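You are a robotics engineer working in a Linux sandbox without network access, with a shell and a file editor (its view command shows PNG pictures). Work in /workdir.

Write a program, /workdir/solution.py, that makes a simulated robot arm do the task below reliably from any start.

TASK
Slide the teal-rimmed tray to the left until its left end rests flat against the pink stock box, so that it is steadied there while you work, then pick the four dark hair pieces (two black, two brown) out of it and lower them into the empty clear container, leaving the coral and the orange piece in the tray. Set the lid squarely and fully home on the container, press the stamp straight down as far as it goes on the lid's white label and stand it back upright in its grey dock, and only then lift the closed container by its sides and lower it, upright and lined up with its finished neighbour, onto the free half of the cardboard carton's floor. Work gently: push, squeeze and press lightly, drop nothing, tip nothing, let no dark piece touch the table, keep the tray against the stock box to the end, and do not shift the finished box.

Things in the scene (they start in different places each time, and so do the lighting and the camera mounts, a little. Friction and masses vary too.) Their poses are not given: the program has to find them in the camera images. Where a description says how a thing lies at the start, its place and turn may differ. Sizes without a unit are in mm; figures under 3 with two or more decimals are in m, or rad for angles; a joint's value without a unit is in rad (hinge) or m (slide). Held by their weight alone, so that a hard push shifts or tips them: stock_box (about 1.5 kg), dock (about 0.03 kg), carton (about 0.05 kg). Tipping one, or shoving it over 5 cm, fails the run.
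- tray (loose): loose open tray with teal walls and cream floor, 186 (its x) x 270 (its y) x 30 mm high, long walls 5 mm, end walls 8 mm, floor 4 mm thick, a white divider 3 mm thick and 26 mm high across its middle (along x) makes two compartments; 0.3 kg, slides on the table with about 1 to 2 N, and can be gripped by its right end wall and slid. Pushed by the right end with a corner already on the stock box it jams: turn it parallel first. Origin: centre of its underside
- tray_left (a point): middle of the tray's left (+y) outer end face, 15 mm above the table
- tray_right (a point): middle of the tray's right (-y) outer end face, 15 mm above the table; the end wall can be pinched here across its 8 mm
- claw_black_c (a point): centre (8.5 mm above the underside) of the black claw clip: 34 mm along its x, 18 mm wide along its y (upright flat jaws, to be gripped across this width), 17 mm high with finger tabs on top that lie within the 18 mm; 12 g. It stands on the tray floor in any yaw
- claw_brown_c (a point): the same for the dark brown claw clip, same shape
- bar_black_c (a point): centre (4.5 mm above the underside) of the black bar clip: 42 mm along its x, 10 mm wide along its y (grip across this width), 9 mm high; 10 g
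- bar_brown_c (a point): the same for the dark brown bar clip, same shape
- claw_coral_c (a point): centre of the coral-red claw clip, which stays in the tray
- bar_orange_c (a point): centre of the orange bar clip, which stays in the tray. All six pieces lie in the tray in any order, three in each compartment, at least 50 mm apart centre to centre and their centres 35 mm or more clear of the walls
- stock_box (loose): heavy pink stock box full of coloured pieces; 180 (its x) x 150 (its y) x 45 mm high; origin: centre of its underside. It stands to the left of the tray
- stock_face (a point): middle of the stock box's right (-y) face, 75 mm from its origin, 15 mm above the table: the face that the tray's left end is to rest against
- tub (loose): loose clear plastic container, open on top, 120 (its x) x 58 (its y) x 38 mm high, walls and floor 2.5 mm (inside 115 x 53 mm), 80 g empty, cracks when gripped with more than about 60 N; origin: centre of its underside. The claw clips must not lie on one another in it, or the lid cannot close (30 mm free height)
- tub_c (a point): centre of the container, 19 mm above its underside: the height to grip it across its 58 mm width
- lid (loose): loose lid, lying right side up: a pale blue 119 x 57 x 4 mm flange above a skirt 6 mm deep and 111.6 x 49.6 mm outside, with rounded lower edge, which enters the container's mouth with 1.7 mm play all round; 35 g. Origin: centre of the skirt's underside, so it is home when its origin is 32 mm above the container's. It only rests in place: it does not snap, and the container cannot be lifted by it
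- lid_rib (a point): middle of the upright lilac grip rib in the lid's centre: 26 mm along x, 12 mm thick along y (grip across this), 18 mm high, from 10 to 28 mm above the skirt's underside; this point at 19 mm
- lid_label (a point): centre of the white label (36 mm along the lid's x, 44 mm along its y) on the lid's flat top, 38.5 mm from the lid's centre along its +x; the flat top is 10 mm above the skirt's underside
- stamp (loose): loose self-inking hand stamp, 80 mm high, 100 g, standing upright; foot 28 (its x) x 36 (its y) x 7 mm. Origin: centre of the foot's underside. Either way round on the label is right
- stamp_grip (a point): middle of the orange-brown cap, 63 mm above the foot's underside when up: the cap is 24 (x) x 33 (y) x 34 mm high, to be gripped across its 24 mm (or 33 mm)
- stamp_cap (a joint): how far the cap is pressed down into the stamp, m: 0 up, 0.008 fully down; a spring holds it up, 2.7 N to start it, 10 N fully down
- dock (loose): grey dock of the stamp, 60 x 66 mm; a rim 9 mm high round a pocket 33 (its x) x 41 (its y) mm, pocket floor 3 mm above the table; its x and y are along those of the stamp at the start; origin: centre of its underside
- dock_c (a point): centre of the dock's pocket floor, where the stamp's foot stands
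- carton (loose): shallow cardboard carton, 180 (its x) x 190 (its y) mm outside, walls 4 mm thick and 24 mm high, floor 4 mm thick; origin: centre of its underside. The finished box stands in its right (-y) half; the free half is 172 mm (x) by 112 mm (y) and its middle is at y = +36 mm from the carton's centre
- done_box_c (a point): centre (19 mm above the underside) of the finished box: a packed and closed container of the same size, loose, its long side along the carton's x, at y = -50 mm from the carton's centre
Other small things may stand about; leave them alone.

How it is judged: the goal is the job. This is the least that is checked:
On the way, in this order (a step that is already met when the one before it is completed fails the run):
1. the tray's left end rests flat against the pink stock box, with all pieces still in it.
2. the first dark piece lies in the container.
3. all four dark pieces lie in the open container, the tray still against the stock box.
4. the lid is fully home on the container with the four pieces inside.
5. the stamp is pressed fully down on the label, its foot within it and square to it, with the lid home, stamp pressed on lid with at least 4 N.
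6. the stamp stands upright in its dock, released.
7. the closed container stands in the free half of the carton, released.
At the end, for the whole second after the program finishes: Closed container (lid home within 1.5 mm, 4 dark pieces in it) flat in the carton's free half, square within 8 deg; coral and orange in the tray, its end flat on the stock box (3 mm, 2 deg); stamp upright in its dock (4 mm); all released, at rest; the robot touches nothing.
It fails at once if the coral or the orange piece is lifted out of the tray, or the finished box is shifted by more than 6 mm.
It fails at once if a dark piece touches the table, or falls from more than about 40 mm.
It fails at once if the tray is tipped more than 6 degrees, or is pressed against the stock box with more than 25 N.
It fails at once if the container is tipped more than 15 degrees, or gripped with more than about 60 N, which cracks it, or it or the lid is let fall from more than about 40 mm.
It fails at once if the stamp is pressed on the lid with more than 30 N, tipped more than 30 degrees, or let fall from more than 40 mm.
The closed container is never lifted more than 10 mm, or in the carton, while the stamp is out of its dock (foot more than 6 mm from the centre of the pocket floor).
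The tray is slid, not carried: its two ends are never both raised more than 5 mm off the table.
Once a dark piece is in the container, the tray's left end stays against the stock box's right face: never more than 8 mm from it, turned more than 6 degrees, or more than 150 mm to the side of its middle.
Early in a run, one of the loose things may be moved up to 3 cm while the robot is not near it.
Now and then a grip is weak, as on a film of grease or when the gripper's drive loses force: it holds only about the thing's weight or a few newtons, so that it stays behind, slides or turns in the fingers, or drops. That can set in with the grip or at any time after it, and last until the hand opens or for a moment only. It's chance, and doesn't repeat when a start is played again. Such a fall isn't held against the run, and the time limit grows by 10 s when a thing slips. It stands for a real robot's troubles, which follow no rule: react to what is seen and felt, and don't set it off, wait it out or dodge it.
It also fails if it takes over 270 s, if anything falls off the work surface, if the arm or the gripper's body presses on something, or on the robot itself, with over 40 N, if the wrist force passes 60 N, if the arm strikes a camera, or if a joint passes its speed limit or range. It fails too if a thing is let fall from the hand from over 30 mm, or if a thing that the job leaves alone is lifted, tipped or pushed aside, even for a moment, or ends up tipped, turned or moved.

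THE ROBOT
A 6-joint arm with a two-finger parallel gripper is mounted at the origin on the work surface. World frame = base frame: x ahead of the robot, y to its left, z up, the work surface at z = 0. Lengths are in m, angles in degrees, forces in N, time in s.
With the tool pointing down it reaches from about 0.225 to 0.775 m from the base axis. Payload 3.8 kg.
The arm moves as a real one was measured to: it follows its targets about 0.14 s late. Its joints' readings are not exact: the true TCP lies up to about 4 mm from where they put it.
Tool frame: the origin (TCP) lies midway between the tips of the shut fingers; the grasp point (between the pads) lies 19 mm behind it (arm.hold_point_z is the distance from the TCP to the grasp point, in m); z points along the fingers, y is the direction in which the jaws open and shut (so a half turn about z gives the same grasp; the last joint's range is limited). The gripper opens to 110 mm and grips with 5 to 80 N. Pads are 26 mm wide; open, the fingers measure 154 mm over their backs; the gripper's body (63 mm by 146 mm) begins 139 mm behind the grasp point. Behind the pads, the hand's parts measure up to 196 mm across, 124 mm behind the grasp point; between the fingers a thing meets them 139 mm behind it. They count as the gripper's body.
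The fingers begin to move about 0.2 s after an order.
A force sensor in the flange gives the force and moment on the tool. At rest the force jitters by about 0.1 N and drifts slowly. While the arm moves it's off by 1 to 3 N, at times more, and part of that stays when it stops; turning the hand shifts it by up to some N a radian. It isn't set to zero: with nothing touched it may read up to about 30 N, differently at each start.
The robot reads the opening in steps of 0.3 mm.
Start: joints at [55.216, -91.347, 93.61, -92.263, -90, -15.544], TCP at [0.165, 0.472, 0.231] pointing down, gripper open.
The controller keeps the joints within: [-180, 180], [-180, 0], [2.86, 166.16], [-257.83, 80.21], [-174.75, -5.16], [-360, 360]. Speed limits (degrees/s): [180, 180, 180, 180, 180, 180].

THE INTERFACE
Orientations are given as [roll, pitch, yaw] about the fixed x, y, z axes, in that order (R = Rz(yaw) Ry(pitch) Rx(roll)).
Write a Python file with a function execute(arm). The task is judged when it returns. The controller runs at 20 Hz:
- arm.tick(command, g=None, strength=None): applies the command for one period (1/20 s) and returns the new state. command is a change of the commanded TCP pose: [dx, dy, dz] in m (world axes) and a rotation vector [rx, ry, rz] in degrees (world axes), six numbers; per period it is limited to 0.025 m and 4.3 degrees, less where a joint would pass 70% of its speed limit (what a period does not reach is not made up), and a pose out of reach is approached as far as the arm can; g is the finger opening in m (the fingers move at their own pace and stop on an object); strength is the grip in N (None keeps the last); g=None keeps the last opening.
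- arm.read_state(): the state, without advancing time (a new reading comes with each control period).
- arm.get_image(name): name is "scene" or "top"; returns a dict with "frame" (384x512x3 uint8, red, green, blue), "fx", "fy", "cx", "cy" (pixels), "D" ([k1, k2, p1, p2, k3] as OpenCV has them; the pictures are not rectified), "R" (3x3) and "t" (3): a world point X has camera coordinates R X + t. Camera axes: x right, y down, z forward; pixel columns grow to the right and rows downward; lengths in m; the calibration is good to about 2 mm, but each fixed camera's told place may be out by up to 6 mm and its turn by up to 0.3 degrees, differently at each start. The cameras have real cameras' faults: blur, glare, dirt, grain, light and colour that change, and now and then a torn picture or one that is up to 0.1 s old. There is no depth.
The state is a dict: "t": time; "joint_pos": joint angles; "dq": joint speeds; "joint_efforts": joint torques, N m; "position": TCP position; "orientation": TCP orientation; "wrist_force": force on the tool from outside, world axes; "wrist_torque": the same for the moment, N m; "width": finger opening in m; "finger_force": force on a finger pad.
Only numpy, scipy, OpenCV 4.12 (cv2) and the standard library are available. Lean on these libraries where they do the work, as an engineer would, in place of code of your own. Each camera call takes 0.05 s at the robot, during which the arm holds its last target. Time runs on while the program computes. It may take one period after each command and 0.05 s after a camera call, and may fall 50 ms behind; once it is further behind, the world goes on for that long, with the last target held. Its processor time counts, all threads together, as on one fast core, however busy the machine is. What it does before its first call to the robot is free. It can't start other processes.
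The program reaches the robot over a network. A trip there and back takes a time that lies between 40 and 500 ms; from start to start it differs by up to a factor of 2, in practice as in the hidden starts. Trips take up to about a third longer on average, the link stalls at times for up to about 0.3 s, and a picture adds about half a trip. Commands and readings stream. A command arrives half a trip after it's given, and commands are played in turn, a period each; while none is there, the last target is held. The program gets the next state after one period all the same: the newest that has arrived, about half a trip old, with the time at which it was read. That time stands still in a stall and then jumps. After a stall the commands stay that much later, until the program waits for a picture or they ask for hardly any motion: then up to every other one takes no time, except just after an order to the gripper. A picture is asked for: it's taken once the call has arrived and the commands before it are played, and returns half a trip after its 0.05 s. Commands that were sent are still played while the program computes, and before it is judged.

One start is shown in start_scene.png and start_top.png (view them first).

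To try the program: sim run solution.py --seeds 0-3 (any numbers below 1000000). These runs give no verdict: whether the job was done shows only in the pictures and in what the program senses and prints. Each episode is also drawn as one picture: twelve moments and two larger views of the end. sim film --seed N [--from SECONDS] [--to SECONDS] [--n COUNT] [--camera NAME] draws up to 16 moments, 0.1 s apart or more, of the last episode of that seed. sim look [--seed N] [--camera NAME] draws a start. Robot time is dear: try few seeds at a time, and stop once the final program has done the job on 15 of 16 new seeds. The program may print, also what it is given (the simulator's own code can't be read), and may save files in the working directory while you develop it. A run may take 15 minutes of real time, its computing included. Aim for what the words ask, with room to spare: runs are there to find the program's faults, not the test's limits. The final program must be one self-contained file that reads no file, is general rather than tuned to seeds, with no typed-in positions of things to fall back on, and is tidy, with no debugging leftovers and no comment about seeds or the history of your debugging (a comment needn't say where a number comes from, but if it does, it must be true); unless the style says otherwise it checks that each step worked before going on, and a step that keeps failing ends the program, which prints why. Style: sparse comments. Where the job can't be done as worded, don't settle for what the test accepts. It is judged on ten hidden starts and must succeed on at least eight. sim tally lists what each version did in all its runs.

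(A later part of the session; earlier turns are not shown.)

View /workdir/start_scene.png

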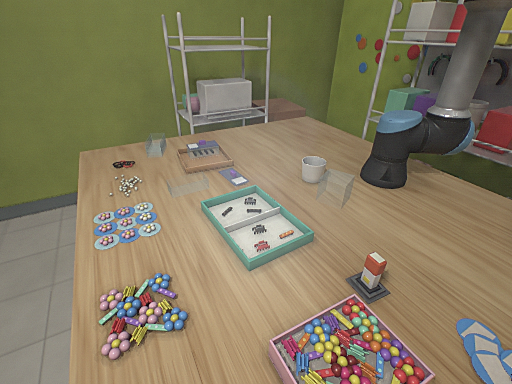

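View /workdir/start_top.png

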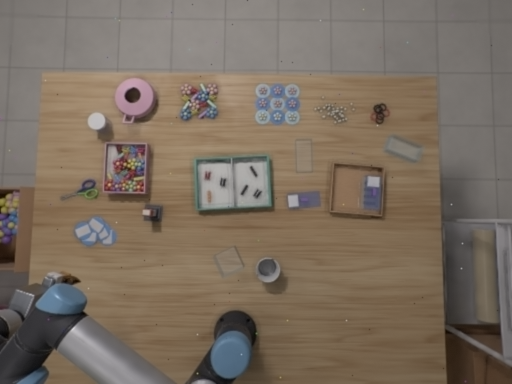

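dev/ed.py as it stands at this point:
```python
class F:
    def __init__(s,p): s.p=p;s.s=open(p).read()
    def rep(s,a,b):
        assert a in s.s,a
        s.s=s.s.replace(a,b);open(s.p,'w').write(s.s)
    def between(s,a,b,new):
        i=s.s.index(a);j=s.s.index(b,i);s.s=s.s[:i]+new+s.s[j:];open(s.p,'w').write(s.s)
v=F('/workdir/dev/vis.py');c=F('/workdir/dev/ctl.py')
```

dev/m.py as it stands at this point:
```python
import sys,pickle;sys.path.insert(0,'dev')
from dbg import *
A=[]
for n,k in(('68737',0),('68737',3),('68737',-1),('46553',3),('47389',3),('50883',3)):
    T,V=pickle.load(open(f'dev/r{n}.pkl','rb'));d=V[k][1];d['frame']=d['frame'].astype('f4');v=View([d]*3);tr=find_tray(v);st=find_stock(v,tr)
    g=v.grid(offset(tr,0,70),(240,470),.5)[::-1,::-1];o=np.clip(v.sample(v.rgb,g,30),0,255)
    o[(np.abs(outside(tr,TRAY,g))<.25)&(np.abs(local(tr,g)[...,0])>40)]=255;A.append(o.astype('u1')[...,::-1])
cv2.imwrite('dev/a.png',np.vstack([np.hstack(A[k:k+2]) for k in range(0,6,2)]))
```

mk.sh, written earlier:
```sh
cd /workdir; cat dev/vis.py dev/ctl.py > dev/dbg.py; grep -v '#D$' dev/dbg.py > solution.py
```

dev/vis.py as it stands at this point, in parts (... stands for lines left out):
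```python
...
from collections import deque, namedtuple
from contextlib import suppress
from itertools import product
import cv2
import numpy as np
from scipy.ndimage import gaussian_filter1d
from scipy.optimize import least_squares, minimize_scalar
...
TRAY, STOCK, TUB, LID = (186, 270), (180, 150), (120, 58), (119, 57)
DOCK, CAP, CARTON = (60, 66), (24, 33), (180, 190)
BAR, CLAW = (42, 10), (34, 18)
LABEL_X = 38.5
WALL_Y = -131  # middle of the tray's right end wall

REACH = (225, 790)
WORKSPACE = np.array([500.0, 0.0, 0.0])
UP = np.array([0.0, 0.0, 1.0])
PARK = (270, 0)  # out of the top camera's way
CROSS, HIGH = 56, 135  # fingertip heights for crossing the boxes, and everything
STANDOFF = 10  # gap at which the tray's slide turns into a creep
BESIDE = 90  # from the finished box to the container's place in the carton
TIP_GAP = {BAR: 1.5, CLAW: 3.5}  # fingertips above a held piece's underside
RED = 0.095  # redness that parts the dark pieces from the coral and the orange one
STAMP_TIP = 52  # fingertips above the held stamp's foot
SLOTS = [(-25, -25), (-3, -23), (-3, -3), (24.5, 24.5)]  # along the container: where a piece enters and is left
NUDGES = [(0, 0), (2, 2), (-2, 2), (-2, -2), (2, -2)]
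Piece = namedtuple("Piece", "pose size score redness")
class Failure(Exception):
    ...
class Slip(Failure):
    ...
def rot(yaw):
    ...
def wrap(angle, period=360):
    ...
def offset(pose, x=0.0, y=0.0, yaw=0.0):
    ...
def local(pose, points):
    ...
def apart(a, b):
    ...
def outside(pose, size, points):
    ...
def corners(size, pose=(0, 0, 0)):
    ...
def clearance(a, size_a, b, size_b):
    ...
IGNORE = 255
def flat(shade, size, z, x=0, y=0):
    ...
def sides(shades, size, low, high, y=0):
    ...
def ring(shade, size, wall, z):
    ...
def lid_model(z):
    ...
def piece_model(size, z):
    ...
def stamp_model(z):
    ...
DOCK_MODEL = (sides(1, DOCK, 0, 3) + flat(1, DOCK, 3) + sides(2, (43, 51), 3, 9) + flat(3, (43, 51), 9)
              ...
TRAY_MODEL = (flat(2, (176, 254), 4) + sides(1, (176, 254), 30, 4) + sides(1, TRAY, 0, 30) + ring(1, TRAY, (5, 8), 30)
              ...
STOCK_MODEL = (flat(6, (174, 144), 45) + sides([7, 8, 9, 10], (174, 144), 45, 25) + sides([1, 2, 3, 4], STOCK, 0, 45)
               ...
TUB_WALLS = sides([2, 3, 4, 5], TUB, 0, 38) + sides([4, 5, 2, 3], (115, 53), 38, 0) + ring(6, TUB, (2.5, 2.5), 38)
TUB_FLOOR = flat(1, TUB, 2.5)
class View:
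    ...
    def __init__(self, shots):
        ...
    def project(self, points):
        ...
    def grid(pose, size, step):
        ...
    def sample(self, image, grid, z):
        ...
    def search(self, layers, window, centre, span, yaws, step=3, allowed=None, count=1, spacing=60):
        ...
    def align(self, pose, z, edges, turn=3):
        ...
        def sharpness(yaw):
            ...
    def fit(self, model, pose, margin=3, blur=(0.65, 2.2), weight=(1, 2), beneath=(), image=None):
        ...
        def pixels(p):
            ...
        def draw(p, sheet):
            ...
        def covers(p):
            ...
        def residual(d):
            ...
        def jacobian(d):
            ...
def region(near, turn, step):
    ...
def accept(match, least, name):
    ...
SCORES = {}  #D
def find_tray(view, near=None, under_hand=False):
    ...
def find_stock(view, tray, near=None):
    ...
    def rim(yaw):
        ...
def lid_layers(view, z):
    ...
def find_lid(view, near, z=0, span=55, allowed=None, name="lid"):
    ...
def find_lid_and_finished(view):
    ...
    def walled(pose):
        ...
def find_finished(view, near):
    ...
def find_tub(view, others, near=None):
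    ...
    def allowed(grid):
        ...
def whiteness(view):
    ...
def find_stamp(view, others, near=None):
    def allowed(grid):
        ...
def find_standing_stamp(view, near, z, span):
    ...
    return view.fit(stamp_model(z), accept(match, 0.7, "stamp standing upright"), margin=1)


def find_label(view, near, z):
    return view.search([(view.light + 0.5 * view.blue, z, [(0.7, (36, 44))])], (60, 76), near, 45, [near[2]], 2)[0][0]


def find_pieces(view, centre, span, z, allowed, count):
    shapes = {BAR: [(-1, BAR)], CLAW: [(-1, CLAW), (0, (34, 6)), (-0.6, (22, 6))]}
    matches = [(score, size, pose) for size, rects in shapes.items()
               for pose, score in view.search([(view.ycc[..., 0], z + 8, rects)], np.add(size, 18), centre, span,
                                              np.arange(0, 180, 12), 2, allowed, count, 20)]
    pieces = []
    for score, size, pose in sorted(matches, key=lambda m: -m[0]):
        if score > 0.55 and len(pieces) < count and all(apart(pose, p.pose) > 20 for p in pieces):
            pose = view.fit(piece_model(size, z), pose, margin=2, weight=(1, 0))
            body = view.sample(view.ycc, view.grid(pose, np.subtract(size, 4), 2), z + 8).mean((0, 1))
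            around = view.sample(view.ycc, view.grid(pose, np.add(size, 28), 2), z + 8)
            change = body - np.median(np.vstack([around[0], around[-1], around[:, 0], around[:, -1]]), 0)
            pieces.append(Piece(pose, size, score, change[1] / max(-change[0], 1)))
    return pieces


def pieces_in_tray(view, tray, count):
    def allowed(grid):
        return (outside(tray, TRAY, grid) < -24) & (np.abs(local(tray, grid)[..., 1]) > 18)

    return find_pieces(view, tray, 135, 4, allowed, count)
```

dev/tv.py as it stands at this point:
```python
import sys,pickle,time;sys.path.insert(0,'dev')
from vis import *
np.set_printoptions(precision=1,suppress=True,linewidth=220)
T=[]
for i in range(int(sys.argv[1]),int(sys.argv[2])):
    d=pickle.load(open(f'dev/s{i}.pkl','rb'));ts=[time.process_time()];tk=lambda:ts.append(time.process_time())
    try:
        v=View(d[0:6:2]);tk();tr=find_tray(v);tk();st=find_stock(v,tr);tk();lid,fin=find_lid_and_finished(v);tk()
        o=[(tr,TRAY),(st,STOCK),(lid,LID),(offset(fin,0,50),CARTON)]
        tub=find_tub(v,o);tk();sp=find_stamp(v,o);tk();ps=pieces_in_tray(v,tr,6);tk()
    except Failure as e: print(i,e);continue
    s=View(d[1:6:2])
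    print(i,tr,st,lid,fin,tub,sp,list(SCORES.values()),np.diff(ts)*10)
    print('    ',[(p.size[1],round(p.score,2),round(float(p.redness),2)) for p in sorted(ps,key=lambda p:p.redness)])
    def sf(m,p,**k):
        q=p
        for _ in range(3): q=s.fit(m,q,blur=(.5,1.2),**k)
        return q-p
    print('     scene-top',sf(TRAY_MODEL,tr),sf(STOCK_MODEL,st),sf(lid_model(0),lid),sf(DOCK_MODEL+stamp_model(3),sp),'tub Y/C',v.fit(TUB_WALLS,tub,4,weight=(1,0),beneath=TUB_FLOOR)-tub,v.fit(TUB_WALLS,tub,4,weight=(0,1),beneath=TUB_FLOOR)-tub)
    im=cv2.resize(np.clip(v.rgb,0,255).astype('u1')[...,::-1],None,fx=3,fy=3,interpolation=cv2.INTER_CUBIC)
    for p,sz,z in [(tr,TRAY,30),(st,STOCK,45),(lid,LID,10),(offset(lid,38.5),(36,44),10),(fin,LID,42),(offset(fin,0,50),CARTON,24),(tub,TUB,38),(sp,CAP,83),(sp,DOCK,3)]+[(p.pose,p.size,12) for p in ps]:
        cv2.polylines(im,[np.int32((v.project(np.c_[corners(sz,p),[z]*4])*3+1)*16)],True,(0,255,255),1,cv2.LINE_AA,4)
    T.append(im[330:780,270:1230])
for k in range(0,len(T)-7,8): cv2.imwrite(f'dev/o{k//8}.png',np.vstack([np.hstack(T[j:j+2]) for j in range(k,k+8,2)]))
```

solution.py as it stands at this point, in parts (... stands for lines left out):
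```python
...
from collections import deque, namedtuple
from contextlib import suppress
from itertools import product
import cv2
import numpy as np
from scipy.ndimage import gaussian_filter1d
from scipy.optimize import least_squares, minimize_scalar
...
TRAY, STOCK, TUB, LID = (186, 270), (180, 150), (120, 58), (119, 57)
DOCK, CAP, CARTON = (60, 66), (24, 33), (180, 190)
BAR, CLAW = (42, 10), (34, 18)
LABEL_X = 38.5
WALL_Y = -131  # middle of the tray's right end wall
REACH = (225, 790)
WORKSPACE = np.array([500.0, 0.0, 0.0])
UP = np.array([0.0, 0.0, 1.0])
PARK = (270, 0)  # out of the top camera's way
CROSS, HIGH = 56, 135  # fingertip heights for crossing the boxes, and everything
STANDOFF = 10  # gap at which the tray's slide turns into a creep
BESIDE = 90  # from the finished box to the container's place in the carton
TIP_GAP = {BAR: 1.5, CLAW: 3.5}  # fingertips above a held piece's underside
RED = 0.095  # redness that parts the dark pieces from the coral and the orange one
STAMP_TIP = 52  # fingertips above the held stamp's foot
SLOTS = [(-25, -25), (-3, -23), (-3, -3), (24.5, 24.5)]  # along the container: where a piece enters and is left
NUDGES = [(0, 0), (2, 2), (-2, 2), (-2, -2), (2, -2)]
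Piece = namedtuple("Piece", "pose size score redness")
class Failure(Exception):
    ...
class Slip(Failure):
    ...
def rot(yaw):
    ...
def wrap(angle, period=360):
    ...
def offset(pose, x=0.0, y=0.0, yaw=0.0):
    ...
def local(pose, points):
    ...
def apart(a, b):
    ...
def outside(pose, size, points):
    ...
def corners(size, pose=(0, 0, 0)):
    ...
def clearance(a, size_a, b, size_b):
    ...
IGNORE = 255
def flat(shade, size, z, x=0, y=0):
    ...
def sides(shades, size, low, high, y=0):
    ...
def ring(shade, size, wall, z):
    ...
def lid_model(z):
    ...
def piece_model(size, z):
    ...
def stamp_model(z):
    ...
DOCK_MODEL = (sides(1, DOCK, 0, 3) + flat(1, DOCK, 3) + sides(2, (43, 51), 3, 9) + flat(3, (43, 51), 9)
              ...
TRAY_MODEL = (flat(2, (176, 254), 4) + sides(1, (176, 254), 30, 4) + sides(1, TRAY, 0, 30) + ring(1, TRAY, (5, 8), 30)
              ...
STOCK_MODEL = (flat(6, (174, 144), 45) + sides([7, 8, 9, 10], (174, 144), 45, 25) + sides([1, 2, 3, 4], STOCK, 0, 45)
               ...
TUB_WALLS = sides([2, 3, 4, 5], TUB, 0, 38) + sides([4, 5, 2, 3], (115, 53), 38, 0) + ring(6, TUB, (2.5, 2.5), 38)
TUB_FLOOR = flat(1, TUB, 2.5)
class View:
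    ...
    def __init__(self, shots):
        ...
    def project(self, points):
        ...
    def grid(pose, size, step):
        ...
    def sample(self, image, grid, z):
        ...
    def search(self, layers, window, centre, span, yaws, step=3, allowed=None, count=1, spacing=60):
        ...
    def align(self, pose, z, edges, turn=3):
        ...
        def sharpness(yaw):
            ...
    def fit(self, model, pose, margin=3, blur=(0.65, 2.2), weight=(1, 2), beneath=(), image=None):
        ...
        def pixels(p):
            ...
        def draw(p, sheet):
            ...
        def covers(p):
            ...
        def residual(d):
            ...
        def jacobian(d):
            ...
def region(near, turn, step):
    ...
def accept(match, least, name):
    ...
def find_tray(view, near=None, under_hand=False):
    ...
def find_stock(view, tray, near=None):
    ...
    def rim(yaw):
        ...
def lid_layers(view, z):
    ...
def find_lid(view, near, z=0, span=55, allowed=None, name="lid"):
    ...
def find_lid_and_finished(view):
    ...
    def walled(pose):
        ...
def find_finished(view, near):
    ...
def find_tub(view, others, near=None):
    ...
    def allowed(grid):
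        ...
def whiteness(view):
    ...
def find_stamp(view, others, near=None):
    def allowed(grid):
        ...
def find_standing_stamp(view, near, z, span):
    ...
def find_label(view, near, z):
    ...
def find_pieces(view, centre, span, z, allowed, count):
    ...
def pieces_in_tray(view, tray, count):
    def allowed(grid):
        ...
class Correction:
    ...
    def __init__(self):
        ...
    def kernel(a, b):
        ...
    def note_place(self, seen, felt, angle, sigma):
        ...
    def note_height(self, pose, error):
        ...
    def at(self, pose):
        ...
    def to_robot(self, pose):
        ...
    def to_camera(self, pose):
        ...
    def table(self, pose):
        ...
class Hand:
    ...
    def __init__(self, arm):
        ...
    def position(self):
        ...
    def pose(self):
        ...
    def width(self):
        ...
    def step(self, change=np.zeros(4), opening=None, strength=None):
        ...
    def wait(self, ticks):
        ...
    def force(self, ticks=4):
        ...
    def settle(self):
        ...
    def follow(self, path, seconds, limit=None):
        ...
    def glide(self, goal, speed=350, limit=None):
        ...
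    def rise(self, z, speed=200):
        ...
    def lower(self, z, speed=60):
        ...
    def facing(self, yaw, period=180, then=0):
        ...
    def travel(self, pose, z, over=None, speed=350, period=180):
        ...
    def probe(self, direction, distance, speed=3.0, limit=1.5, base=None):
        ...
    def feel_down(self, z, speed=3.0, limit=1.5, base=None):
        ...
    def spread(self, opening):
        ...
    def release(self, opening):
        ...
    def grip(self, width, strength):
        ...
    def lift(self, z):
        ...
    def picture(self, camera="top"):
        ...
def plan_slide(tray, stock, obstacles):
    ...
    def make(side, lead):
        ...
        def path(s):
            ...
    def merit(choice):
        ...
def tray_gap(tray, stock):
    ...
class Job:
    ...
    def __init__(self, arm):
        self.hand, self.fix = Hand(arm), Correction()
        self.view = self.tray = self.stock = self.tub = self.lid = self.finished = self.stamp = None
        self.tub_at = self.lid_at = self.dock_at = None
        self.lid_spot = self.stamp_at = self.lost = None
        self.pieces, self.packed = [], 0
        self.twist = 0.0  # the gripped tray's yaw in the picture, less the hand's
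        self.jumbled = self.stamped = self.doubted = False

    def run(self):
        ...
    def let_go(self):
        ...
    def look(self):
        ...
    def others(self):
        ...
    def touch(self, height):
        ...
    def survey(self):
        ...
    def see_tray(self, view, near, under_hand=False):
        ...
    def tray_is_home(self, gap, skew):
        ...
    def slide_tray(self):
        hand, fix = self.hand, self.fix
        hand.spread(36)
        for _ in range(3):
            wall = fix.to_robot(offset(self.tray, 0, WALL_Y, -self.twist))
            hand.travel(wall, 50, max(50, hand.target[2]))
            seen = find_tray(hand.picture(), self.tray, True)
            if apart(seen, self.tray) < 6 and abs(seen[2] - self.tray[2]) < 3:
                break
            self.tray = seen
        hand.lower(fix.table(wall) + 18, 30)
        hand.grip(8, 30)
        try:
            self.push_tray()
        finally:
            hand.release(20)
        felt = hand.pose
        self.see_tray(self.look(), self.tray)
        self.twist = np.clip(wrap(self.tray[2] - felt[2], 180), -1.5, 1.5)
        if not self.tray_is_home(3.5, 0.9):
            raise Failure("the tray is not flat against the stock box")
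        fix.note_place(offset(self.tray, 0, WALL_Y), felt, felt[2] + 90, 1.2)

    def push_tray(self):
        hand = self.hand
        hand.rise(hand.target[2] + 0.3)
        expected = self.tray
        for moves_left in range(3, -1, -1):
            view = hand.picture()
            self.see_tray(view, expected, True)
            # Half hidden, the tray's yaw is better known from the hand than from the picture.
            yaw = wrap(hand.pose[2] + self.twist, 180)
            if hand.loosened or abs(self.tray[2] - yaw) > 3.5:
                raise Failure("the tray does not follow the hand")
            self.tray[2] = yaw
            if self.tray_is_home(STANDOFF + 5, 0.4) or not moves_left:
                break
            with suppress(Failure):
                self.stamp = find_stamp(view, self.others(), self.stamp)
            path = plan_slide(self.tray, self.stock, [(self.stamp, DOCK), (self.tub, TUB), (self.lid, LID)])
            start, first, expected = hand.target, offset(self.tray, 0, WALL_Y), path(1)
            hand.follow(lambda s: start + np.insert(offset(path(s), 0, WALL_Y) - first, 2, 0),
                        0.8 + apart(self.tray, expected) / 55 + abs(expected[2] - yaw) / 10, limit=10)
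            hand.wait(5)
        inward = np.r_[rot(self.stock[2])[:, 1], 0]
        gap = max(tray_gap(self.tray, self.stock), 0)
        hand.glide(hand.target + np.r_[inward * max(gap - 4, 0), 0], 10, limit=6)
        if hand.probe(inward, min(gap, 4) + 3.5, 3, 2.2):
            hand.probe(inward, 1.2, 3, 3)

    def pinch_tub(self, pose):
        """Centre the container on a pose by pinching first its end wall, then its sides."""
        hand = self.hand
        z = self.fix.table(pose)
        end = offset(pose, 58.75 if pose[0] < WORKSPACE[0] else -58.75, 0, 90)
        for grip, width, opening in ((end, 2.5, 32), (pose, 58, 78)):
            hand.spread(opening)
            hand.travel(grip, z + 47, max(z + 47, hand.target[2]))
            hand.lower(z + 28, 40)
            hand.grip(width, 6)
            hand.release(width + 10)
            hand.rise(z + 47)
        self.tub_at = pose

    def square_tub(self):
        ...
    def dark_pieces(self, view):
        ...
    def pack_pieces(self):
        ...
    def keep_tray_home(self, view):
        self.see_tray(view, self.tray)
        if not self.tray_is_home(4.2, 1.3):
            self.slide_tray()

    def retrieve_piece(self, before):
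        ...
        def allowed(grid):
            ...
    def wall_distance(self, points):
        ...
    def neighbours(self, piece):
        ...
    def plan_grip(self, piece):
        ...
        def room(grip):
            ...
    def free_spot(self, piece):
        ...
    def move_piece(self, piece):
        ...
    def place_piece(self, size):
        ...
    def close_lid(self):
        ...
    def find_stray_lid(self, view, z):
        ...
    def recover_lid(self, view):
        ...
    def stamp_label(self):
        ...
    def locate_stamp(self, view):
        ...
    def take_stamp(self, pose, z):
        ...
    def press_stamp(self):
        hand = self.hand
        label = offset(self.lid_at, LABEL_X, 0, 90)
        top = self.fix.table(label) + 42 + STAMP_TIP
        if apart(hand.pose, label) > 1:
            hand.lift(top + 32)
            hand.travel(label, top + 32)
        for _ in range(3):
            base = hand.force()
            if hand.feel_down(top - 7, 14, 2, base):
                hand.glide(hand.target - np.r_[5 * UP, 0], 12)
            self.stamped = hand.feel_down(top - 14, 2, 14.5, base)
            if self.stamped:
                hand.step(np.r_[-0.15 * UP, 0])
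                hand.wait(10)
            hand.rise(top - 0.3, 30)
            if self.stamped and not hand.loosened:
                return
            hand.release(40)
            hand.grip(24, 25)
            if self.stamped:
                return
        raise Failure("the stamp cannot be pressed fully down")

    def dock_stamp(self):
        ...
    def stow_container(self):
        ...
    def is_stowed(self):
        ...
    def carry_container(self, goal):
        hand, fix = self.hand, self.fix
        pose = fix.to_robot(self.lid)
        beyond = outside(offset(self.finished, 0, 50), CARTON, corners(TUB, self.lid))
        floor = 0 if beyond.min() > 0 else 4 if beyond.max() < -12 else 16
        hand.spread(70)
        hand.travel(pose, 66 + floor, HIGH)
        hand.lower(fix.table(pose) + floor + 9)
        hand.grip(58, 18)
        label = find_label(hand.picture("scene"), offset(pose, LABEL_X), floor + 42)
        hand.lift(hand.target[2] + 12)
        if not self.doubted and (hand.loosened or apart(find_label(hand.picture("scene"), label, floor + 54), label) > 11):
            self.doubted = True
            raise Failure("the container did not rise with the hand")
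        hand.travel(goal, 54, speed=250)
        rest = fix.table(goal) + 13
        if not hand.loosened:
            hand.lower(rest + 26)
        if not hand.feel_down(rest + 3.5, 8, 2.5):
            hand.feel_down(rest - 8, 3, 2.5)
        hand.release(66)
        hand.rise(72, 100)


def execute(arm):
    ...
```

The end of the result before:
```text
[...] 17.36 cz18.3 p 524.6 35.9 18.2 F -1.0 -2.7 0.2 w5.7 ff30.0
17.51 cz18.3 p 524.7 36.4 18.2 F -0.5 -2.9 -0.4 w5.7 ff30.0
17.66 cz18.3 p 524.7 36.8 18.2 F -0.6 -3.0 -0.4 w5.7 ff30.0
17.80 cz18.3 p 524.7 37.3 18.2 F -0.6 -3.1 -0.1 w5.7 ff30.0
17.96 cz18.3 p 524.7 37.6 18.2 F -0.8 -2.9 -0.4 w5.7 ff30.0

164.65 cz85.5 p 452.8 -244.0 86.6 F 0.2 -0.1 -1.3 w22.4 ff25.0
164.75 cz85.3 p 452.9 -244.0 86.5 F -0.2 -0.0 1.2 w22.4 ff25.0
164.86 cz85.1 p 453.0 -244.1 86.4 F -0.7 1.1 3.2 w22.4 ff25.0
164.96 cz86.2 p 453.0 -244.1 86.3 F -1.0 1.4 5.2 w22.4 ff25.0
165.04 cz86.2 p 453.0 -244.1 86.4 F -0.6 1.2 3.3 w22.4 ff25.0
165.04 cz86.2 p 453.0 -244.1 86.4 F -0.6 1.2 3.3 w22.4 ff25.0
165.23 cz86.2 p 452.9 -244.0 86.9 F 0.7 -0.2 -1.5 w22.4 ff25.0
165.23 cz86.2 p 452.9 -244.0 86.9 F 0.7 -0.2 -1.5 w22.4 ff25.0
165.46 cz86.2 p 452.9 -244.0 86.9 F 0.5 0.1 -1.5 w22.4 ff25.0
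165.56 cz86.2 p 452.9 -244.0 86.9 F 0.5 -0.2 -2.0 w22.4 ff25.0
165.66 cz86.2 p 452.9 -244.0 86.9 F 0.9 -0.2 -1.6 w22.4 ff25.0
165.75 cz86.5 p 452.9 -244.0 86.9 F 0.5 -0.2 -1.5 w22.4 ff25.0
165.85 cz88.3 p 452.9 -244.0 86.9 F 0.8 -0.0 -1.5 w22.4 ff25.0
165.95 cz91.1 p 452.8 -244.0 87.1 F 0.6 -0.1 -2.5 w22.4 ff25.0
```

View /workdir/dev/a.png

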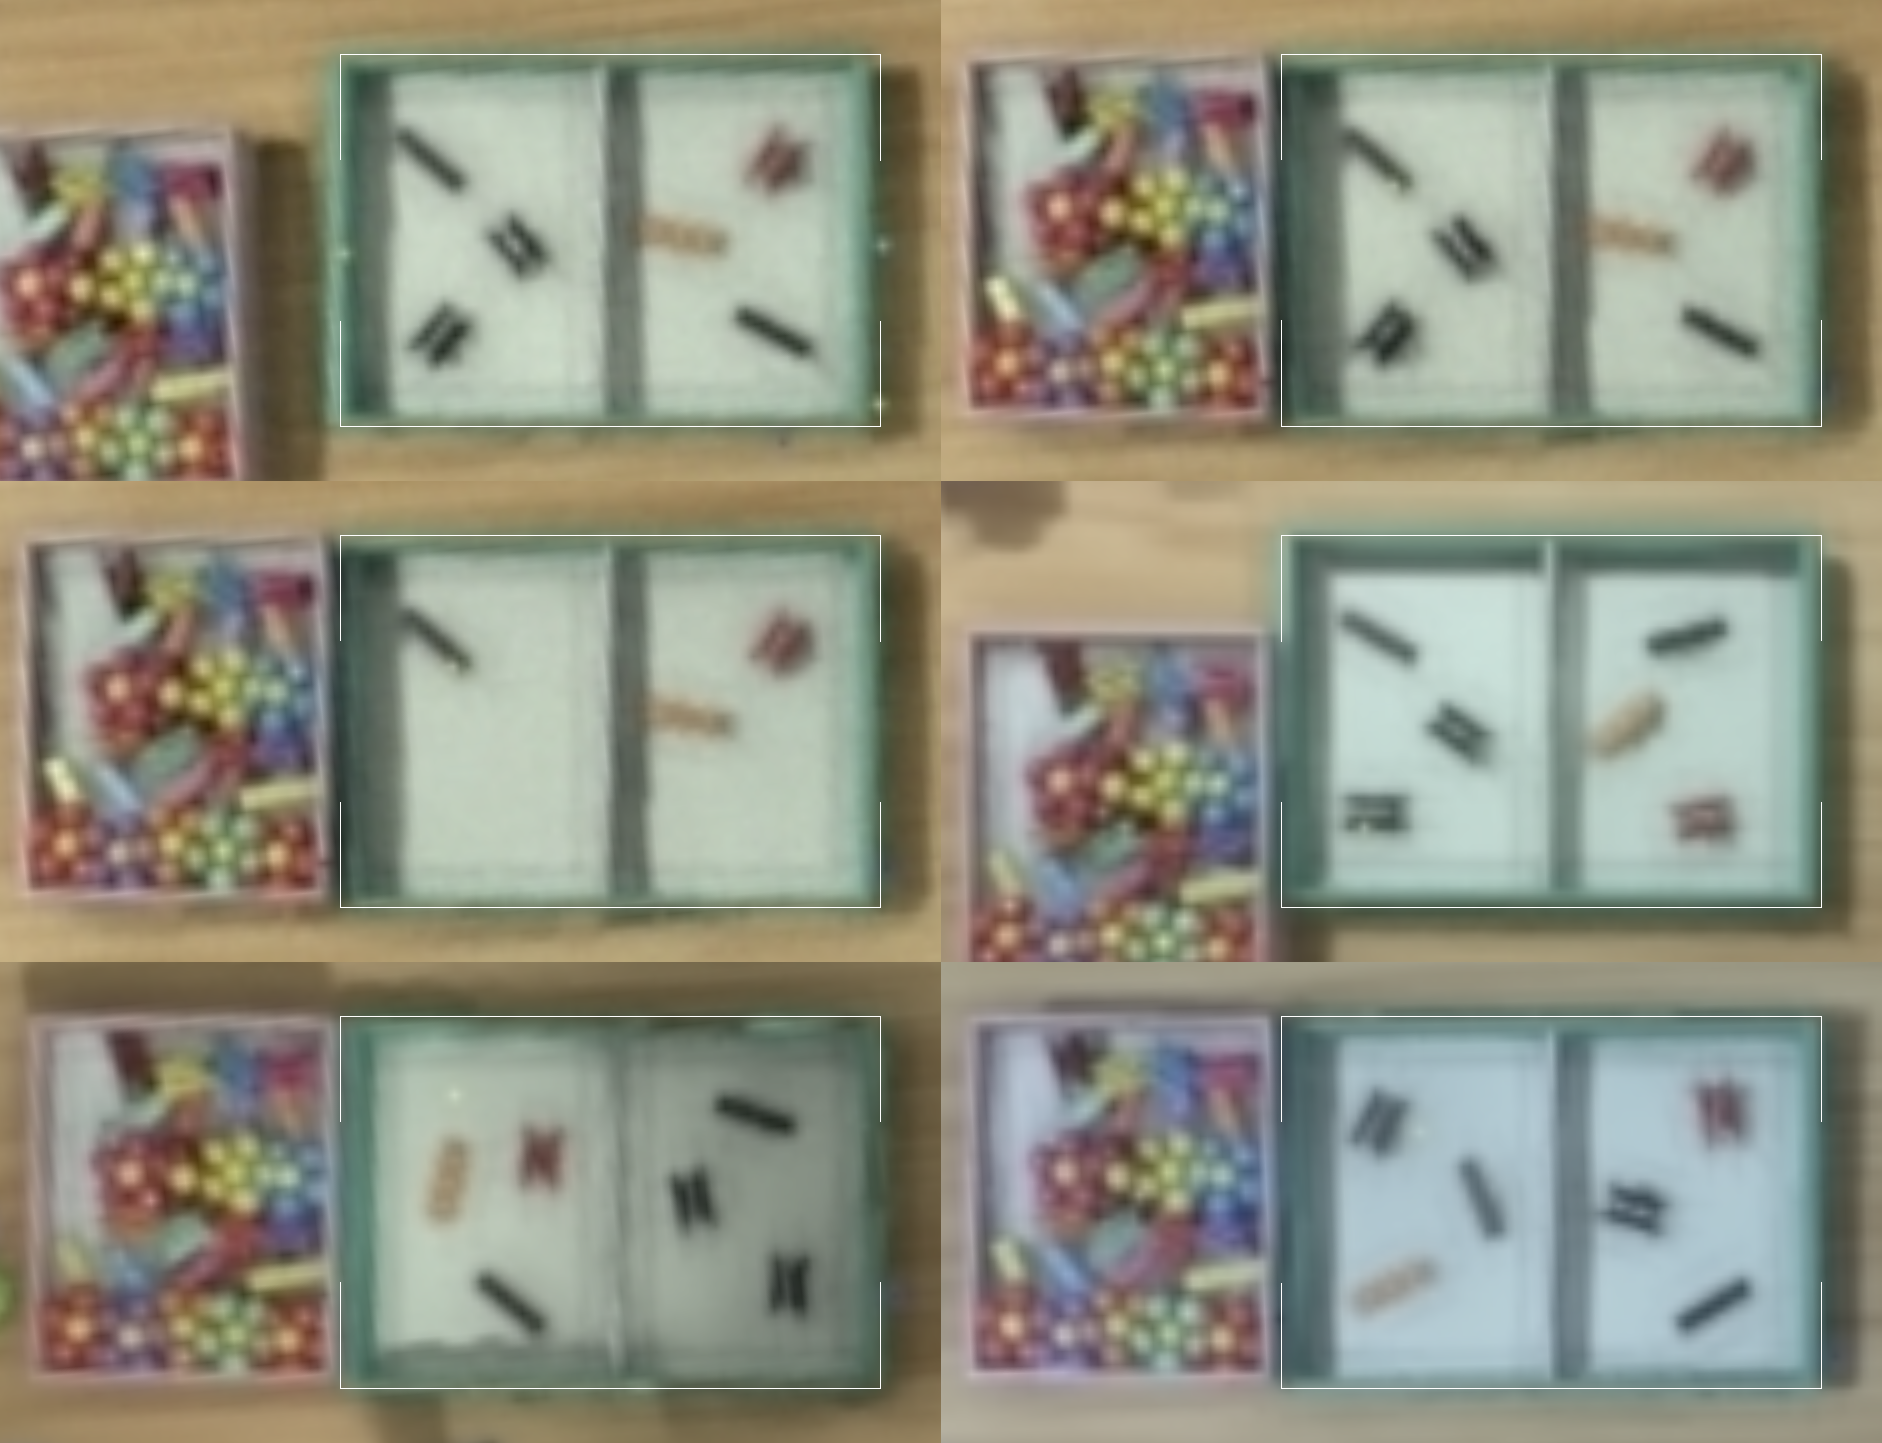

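```bash
cd /workdir/dev; grep -n "def find_pieces" -A32 vis.py | head -5; python3 - <<'E'
from ed import *
i=v.s.index("def find_pieces(");v.s=v.s[:i]+'''def find_pieces(view, centre, span, z, allowed, count):
    """Pieces, best match first. Walls and their shadows, which run along the centre's axes, are divided out."""
    grey, bands = view.ycc[..., 0] + 5, []
    for way in (offset(centre, 40), offset(centre, 0, 40)):
        u, w = np.int32(np.rint(view.project(np.r_[way[:2], z]) - view.project(np.r_[centre[:2], z])))
        line = cv2.line(np.zeros((27, 27), np.uint8), (13 - u, 13 - w), (13 + u, 13 + w), 1)
        bands.append(cv2.erode(cv2.dilate(grey, line), line[::-1, ::-1]))
    even = 0.5 * grey / np.minimum(*bands)
    shapes = {BAR: [(-1, BAR)], CLAW: [(-1, CLAW), (0, (34, 6)), (-0.6, (22, 6))]}
    matches = [(score, size, pose) for size, rects in shapes.items()
               for pose, score in view.search([(even, z + 8, rects)], np.add(size, 18), centre, span,
                                              np.arange(0, 180, 12), 2, allowed, count + 1, 20)]
    pieces = []
    for score, size, pose in sorted(matches, key=lambda m: -m[0]):
        if score > 0.6 and len(pieces) < count and all(apart(pose, p.pose) > 20 for p in pieces):
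            pose = view.fit(piece_model(size, z), pose, margin=2, weight=(1, 0), image=200 * even)
            body, around = (view.grid(pose, np.add(size, extra), 2) for extra in (-4, 28))
            if view.sample(even, body, z + 8).mean() > 0.43:
                continue
            change = view.sample(view.ycc, body, z + 8).mean((0, 1))
            around = view.sample(view.ycc, around, z + 8)
            around = np.vstack([around[0], around[-1], around[:, 0], around[:, -1]])
            change -= np.median(around[around[:, 0] >= np.median(around[:, 0])], 0)
            pieces.append(Piece(pose, size, score, change[1] / max(-change[0], 1)))
    return pieces


def pieces_in_tray(view, tray, count):
    return find_pieces(view, tray, 150, 4, lambda grid: outside(tray, (176, 254), grid) < -4, count)
'''
v.rep("STANDOFF = 10","STANDOFF = 12")
c.between("        gap = max(tray_gap","    def pinch_tub",'''        hand.glide(hand.target + np.r_[3 * inward, 0], 8)
        if not hand.probe(inward, max(tray_gap(self.tray, self.stock), 0) + 3, 4, 1.9, hand.force(4)):
            return False
        log("tray touched")  #D
        hand.probe(inward, 1.2, 3, 3)
        return True

''')
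c.rep("            self.push_tray()\n","            touched = self.push_tray()\n")
c.rep("        if not self.tray_is_home(3.5, 0.9):\n            raise Failure(\"the tray is not flat against the stock box\")\n",
"        if not self.tray_is_home(5.5 if touched else 3, 0.9):\n            raise Failure(\"the tray is not flat against the stock box\")\n        self.flush = tray_gap(self.tray, self.stock)\n")
c.rep("felt[2] + 90, 1.2)","felt[2] + 90, 2.5)")
c.rep("self.tray_is_home(4.2, 1.3)","self.tray_is_home(max(self.flush, 1) + 2.5, 1.3)")
c.rep("        self.twist = 0.0","        self.flush = 0.0  # the gap as it looks when the tray touches the stock box\n        self.twist = 0.0")
c.rep("""        hand.spread(36)
        for _ in range(3):
            wall = fix.to_robot(offset(self.tray, 0, WALL_Y, -self.twist))""","""        hand.spread(36)
        cramped = outside(self.tub, TUB, offset(self.tray, 0, WALL_Y)) < 75
        if cramped and self.tub_at is None:
            self.tub = find_tub(self.look(), self.others(), self.tub)
        for _ in range(3):
            shy = np.clip(36 - outside(self.tub, TUB, offset(self.tray, 0, WALL_Y)), 0, 7)
            wall = fix.to_robot(offset(self.tray, 0, WALL_Y + shy, -self.twist))""")
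c.rep("        hand.lower(fix.table(wall) + 18, 30)\n","""        hand.lower(fix.table(wall) + 34, 30)
        if hand.feel_down(fix.table(wall) + 18, 10, 2.5):
            log("wall blocked", hand.target)  #D
            if hand.target[2] > fix.table(wall) + 25:
                self.tray = offset(self.tray, 0, 5 * (-1) ** self.misses * (self.misses + 1))
                self.misses += 1
                raise Failure("a finger came down on the tray's wall")
            hand.rise(hand.target[2] + 1)
""")
c.rep("""                self.tray = offset(self.tray, 0, 5 * (-1) ** self.misses * (self.misses + 1))
                self.misses += 1
""","""                self.aim = -self.aim if self.aim else 7
""")
c.rep("WALL_Y + shy,","WALL_Y + shy + self.aim,")
c.rep("        self.flush = 0.0","        self.aim = 0  # sideways change of aim after a finger has missed the tray's wall\n        self.flush = 0.0")
c.rep("""                hand.step(np.r_[-0.15 * UP, 0])
                hand.wait(10)
""","""                hand.step(np.r_[-0.5 * UP, 0])
                for _ in range(14):
                    excess = (hand.forces[-1] - base)[2] - 14.5
                    hand.step(np.r_[UP * np.clip(0.012 * excess, -0.04, 0.1) * (not hand.stale), 0])
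""")
c.between("        label = find_label(hand","            self.doubted = True",'''        label = find_label(hand.picture("scene"), offset(pose, LABEL_X), floor + 42)
        hand.lift(hand.target[2] + 12)
        view = hand.picture("scene")
        # A label that stayed low seems to have moved towards the camera.
        towards = (-view.R.T @ view.t)[:2] - label[:2]
        lag = (find_label(view, label, floor + 54) - label)[:2] @ towards / np.linalg.norm(towards)
        log("label", label - offset(pose, LABEL_X), lag)  #D
        if hand.loosened or (12 < lag < 36 and not self.doubted):
''')
E
cd ..; sh dev/mk.sh; cat > dev/m.py <<'E'
import sys,pickle,glob;sys.path.insert(0,'dev')
from dbg import *
def show(n,v):
    try: tr=find_tray(v)
    except Failure: return
    print(n,*['%d/%.2f/%.2f'%(p.size[1],p.score,p.redness) for p in pieces_in_tray(v,tr,8)])
for i in range(20):
    d=pickle.load(open(f'dev/s{i}.pkl','rb'));v=View(d[0:6:2]);show(i,v)
    if i==11:
        busy = cv2.blur(cv2.morphologyEx(v.light, cv2.MORPH_GRADIENT, np.ones((3, 3))), (15, 15))
        F=[128+v.blue*500,128+v.light*600,busy*1000,2500*cv2.morphologyEx(v.light, cv2.MORPH_BLACKHAT, np.ones((5, 5)))]
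        F=[cv2.resize(np.clip(f,0,255).astype('u1')[90:300,60:420],None,fx=2,fy=2) for f in F]
        cv2.imwrite('dev/a.png',np.vstack([np.hstack(F[:2]),np.hstack(F[2:])]))
for f in glob.glob('dev/r*.pkl'):
    for t,d in pickle.load(open(f,'rb'))[1]:
      if 40<t<165: d['frame']=d['frame'].astype('f4');show((f[5:10],round(t)),View([d]*3))
E
OMP_NUM_THREADS=1 python3 dev/m.py
```

View /workdir/dev/a.png

```text
393:def find_pieces(view, centre, span, z, allowed, count):
394-    shapes = {BAR: [(-1, BAR)], CLAW: [(-1, CLAW), (0, (34, 6)), (-0.6, (22, 6))]}
395-    matches = [(score, size, pose) for size, rects in shapes.items()
396-               for pose, score in view.search([(view.ycc[..., 0], z + 8, rects)], np.add(size, 18), centre, span,
397-                                              np.arange(0, 180, 12), 2, allowed, count, 20)]
0 18/0.97/0.18 10/0.96/0.02 10/0.96/0.03 18/0.92/0.03 18/0.92/0.06 10/0.91/0.20 18/0.73/-0.16 18/0.69/-0.02
1 10/0.96/0.03 18/0.96/0.03 18/0.95/0.03 10/0.94/0.03 18/0.94/0.19 10/0.90/0.24
2 10/0.96/0.01 18/0.95/0.01 18/0.94/0.01 10/0.91/0.01 18/0.90/0.14 10/0.89/0.24 18/0.82/-0.01 18/0.77/-0.09
3 10/0.96/0.01 10/0.95/0.01 18/0.95/0.02 18/0.95/0.23 18/0.94/0.01 10/0.91/0.22
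4 18/0.96/0.02 10/0.95/0.02 18/0.95/0.15 10/0.94/0.03 18/0.93/0.03 18/0.82/0.18 10/0.77/-0.05
5 18/0.96/0.04 18/0.96/0.04 10/0.96/0.03 10/0.95/0.03 10/0.95/0.25 18/0.92/0.19 10/0.70/0.01
6 10/0.97/0.01 10/0.97/0.01 18/0.96/0.01 18/0.95/0.01 10/0.92/0.20 18/0.85/0.14 18/0.84/-0.06 10/0.70/-0.31
7 10/0.97/0.01 10/0.96/0.01 18/0.96/0.15 18/0.94/0.01 18/0.93/0.01 10/0.85/0.27 18/0.82/-0.03 18/0.78/-0.28
8 10/0.97/0.00 10/0.96/-0.00 18/0.95/0.17 18/0.95/-0.01 18/0.94/-0.01 10/0.87/0.25 18/0.83/-0.23
9 18/0.97/-0.01 10/0.96/-0.01 10/0.96/-0.00 18/0.96/-0.01 18/0.95/0.16 10/0.86/0.19 18/0.77/-0.18
10 10/0.97/-0.00 10/0.97/0.01 18/0.96/-0.00 18/0.95/-0.01 18/0.92/0.18 10/0.88/0.20 18/0.85/-0.07 18/0.77/-0.05
11 10/0.97/0.01 10/0.96/0.02 18/0.96/0.01 18/0.95/0.15 18/0.95/0.01 10/0.89/0.27 10/0.63/-0.12
12 10/0.97/0.00 10/0.95/-0.00 18/0.92/-0.01 18/0.90/0.18 18/0.87/-0.01 10/0.87/0.20 18/0.81/-0.31
13 10/0.96/0.01 18/0.95/0.00 10/0.95/0.00 18/0.94/0.01 10/0.92/0.22 18/0.86/0.17
14 18/0.97/0.03 18/0.96/0.03 10/0.95/0.02 18/0.95/0.15 10/0.95/0.03 18/0.72/-0.06
15 10/0.97/-0.01 18/0.96/-0.00 10/0.95/-0.00 18/0.94/-0.01 10/0.91/0.23 18/0.85/-0.13 18/0.85/0.21
16 18/0.96/0.17 10/0.96/0.02 18/0.96/0.01 18/0.94/-0.01 10/0.93/0.01 10/0.90/0.23 10/0.68/-0.10
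17 10/0.96/0.02 10/0.95/0.02 18/0.95/0.02 18/0.94/0.17 18/0.92/0.02
18 10/0.96/0.01 10/0.96/0.01 18/0.96/0.01 18/0.94/0.21 18/0.92/-0.00 18/0.83/0.15
19 18/0.97/0.00 10/0.96/0.00 18/0.95/0.16 10/0.94/0.00 18/0.93/0.00 10/0.90/0.23
('46553', 55) 18/0.96/0.02 10/0.95/0.02 18/0.93/0.15 10/0.93/0.03 18/0.89/0.03 18/0.85/0.15
('46553', 122) 18/0.93/0.15 18/0.85/0.15
('46553', 145) 18/0.93/0.14 18/0.85/0.15
('58010', 43) 10/0.96/0.02 10/0.96/0.02 18/0.95/0.03 18/0.95/0.15 18/0.90/0.04 18/0.64/-0.02
('58010', 60) 10/0.96/0.02 18/0.96/0.03 10/0.96/0.02 18/0.95/0.16 18/0.90/0.04 18/0.64/-0.03
('58010', 77) 10/0.96/0.02 10/0.96/0.02 18/0.95/0.03 18/0.95/0.15 18/0.90/0.04 18/0.63/-0.03
('58010', 137) 18/0.95/0.15 18/0.63/-0.03
('58010', 162) 18/0.95/0.15 18/0.63/-0.03
('68737', 41) 10/0.96/0.01 18/0.95/0.02 18/0.94/0.01 10/0.92/0.01 18/0.91/0.16 10/0.89/0.22 18/0.73/-0.14
('68737', 60) 18/0.96/0.02 18/0.94/0.01 10/0.92/0.02 18/0.91/0.16 10/0.90/0.22 18/0.73/-0.14
('68737', 79) 18/0.94/0.01 10/0.92/0.01 18/0.91/0.15 10/0.89/0.23 18/0.72/-0.15
('68737', 96) 10/0.92/0.02 18/0.90/0.17 10/0.90/0.24 18/0.71/-0.14
('47389', 43) 18/0.96/0.01 18/0.96/0.02 10/0.96/0.01 18/0.94/0.17 10/0.94/0.02 10/0.92/0.26
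('47389', 109) 18/0.94/0.16 10/0.91/0.26
('47389', 134) 18/0.94/0.16 10/0.91/0.26
('50883', 42) 10/0.98/0.03 18/0.96/0.04 10/0.95/0.04 18/0.95/0.04 18/0.91/0.18 10/0.89/0.27 18/0.83/0.02 18/0.64/-0.03
('50883', 103) 18/0.91/0.18 10/0.88/0.27 18/0.83/0.02 18/0.65/-0.01
('50883', 126) 18/0.91/0.18 10/0.88/0.27 18/0.83/0.02 18/0.65/-0.01
('50883', 157) 18/0.91/0.18 10/0.88/0.27 18/0.83/0.02 18/0.65/-0.01
('36934', 48) 10/0.96/0.03 10/0.96/0.02 18/0.96/0.17 18/0.95/0.03 18/0.95/0.03 10/0.91/0.25 10/0.85/-0.02
('36934', 88) 10/0.96/0.02 18/0.95/0.17 18/0.95/0.03 18/0.95/0.03 10/0.91/0.25 10/0.86/-0.02 10/0.67/-0.06
('36934', 131) 18/0.96/0.17 10/0.91/0.25 10/0.84/-0.02 10/0.65/-0.04 10/0.63/-0.05 10/0.62/-0.02
('36934', 156) 18/0.96/0.17 10/0.91/0.25 10/0.85/-0.01 10/0.65/-0.04 10/0.64/-0.05 10/0.64/-0.02
```

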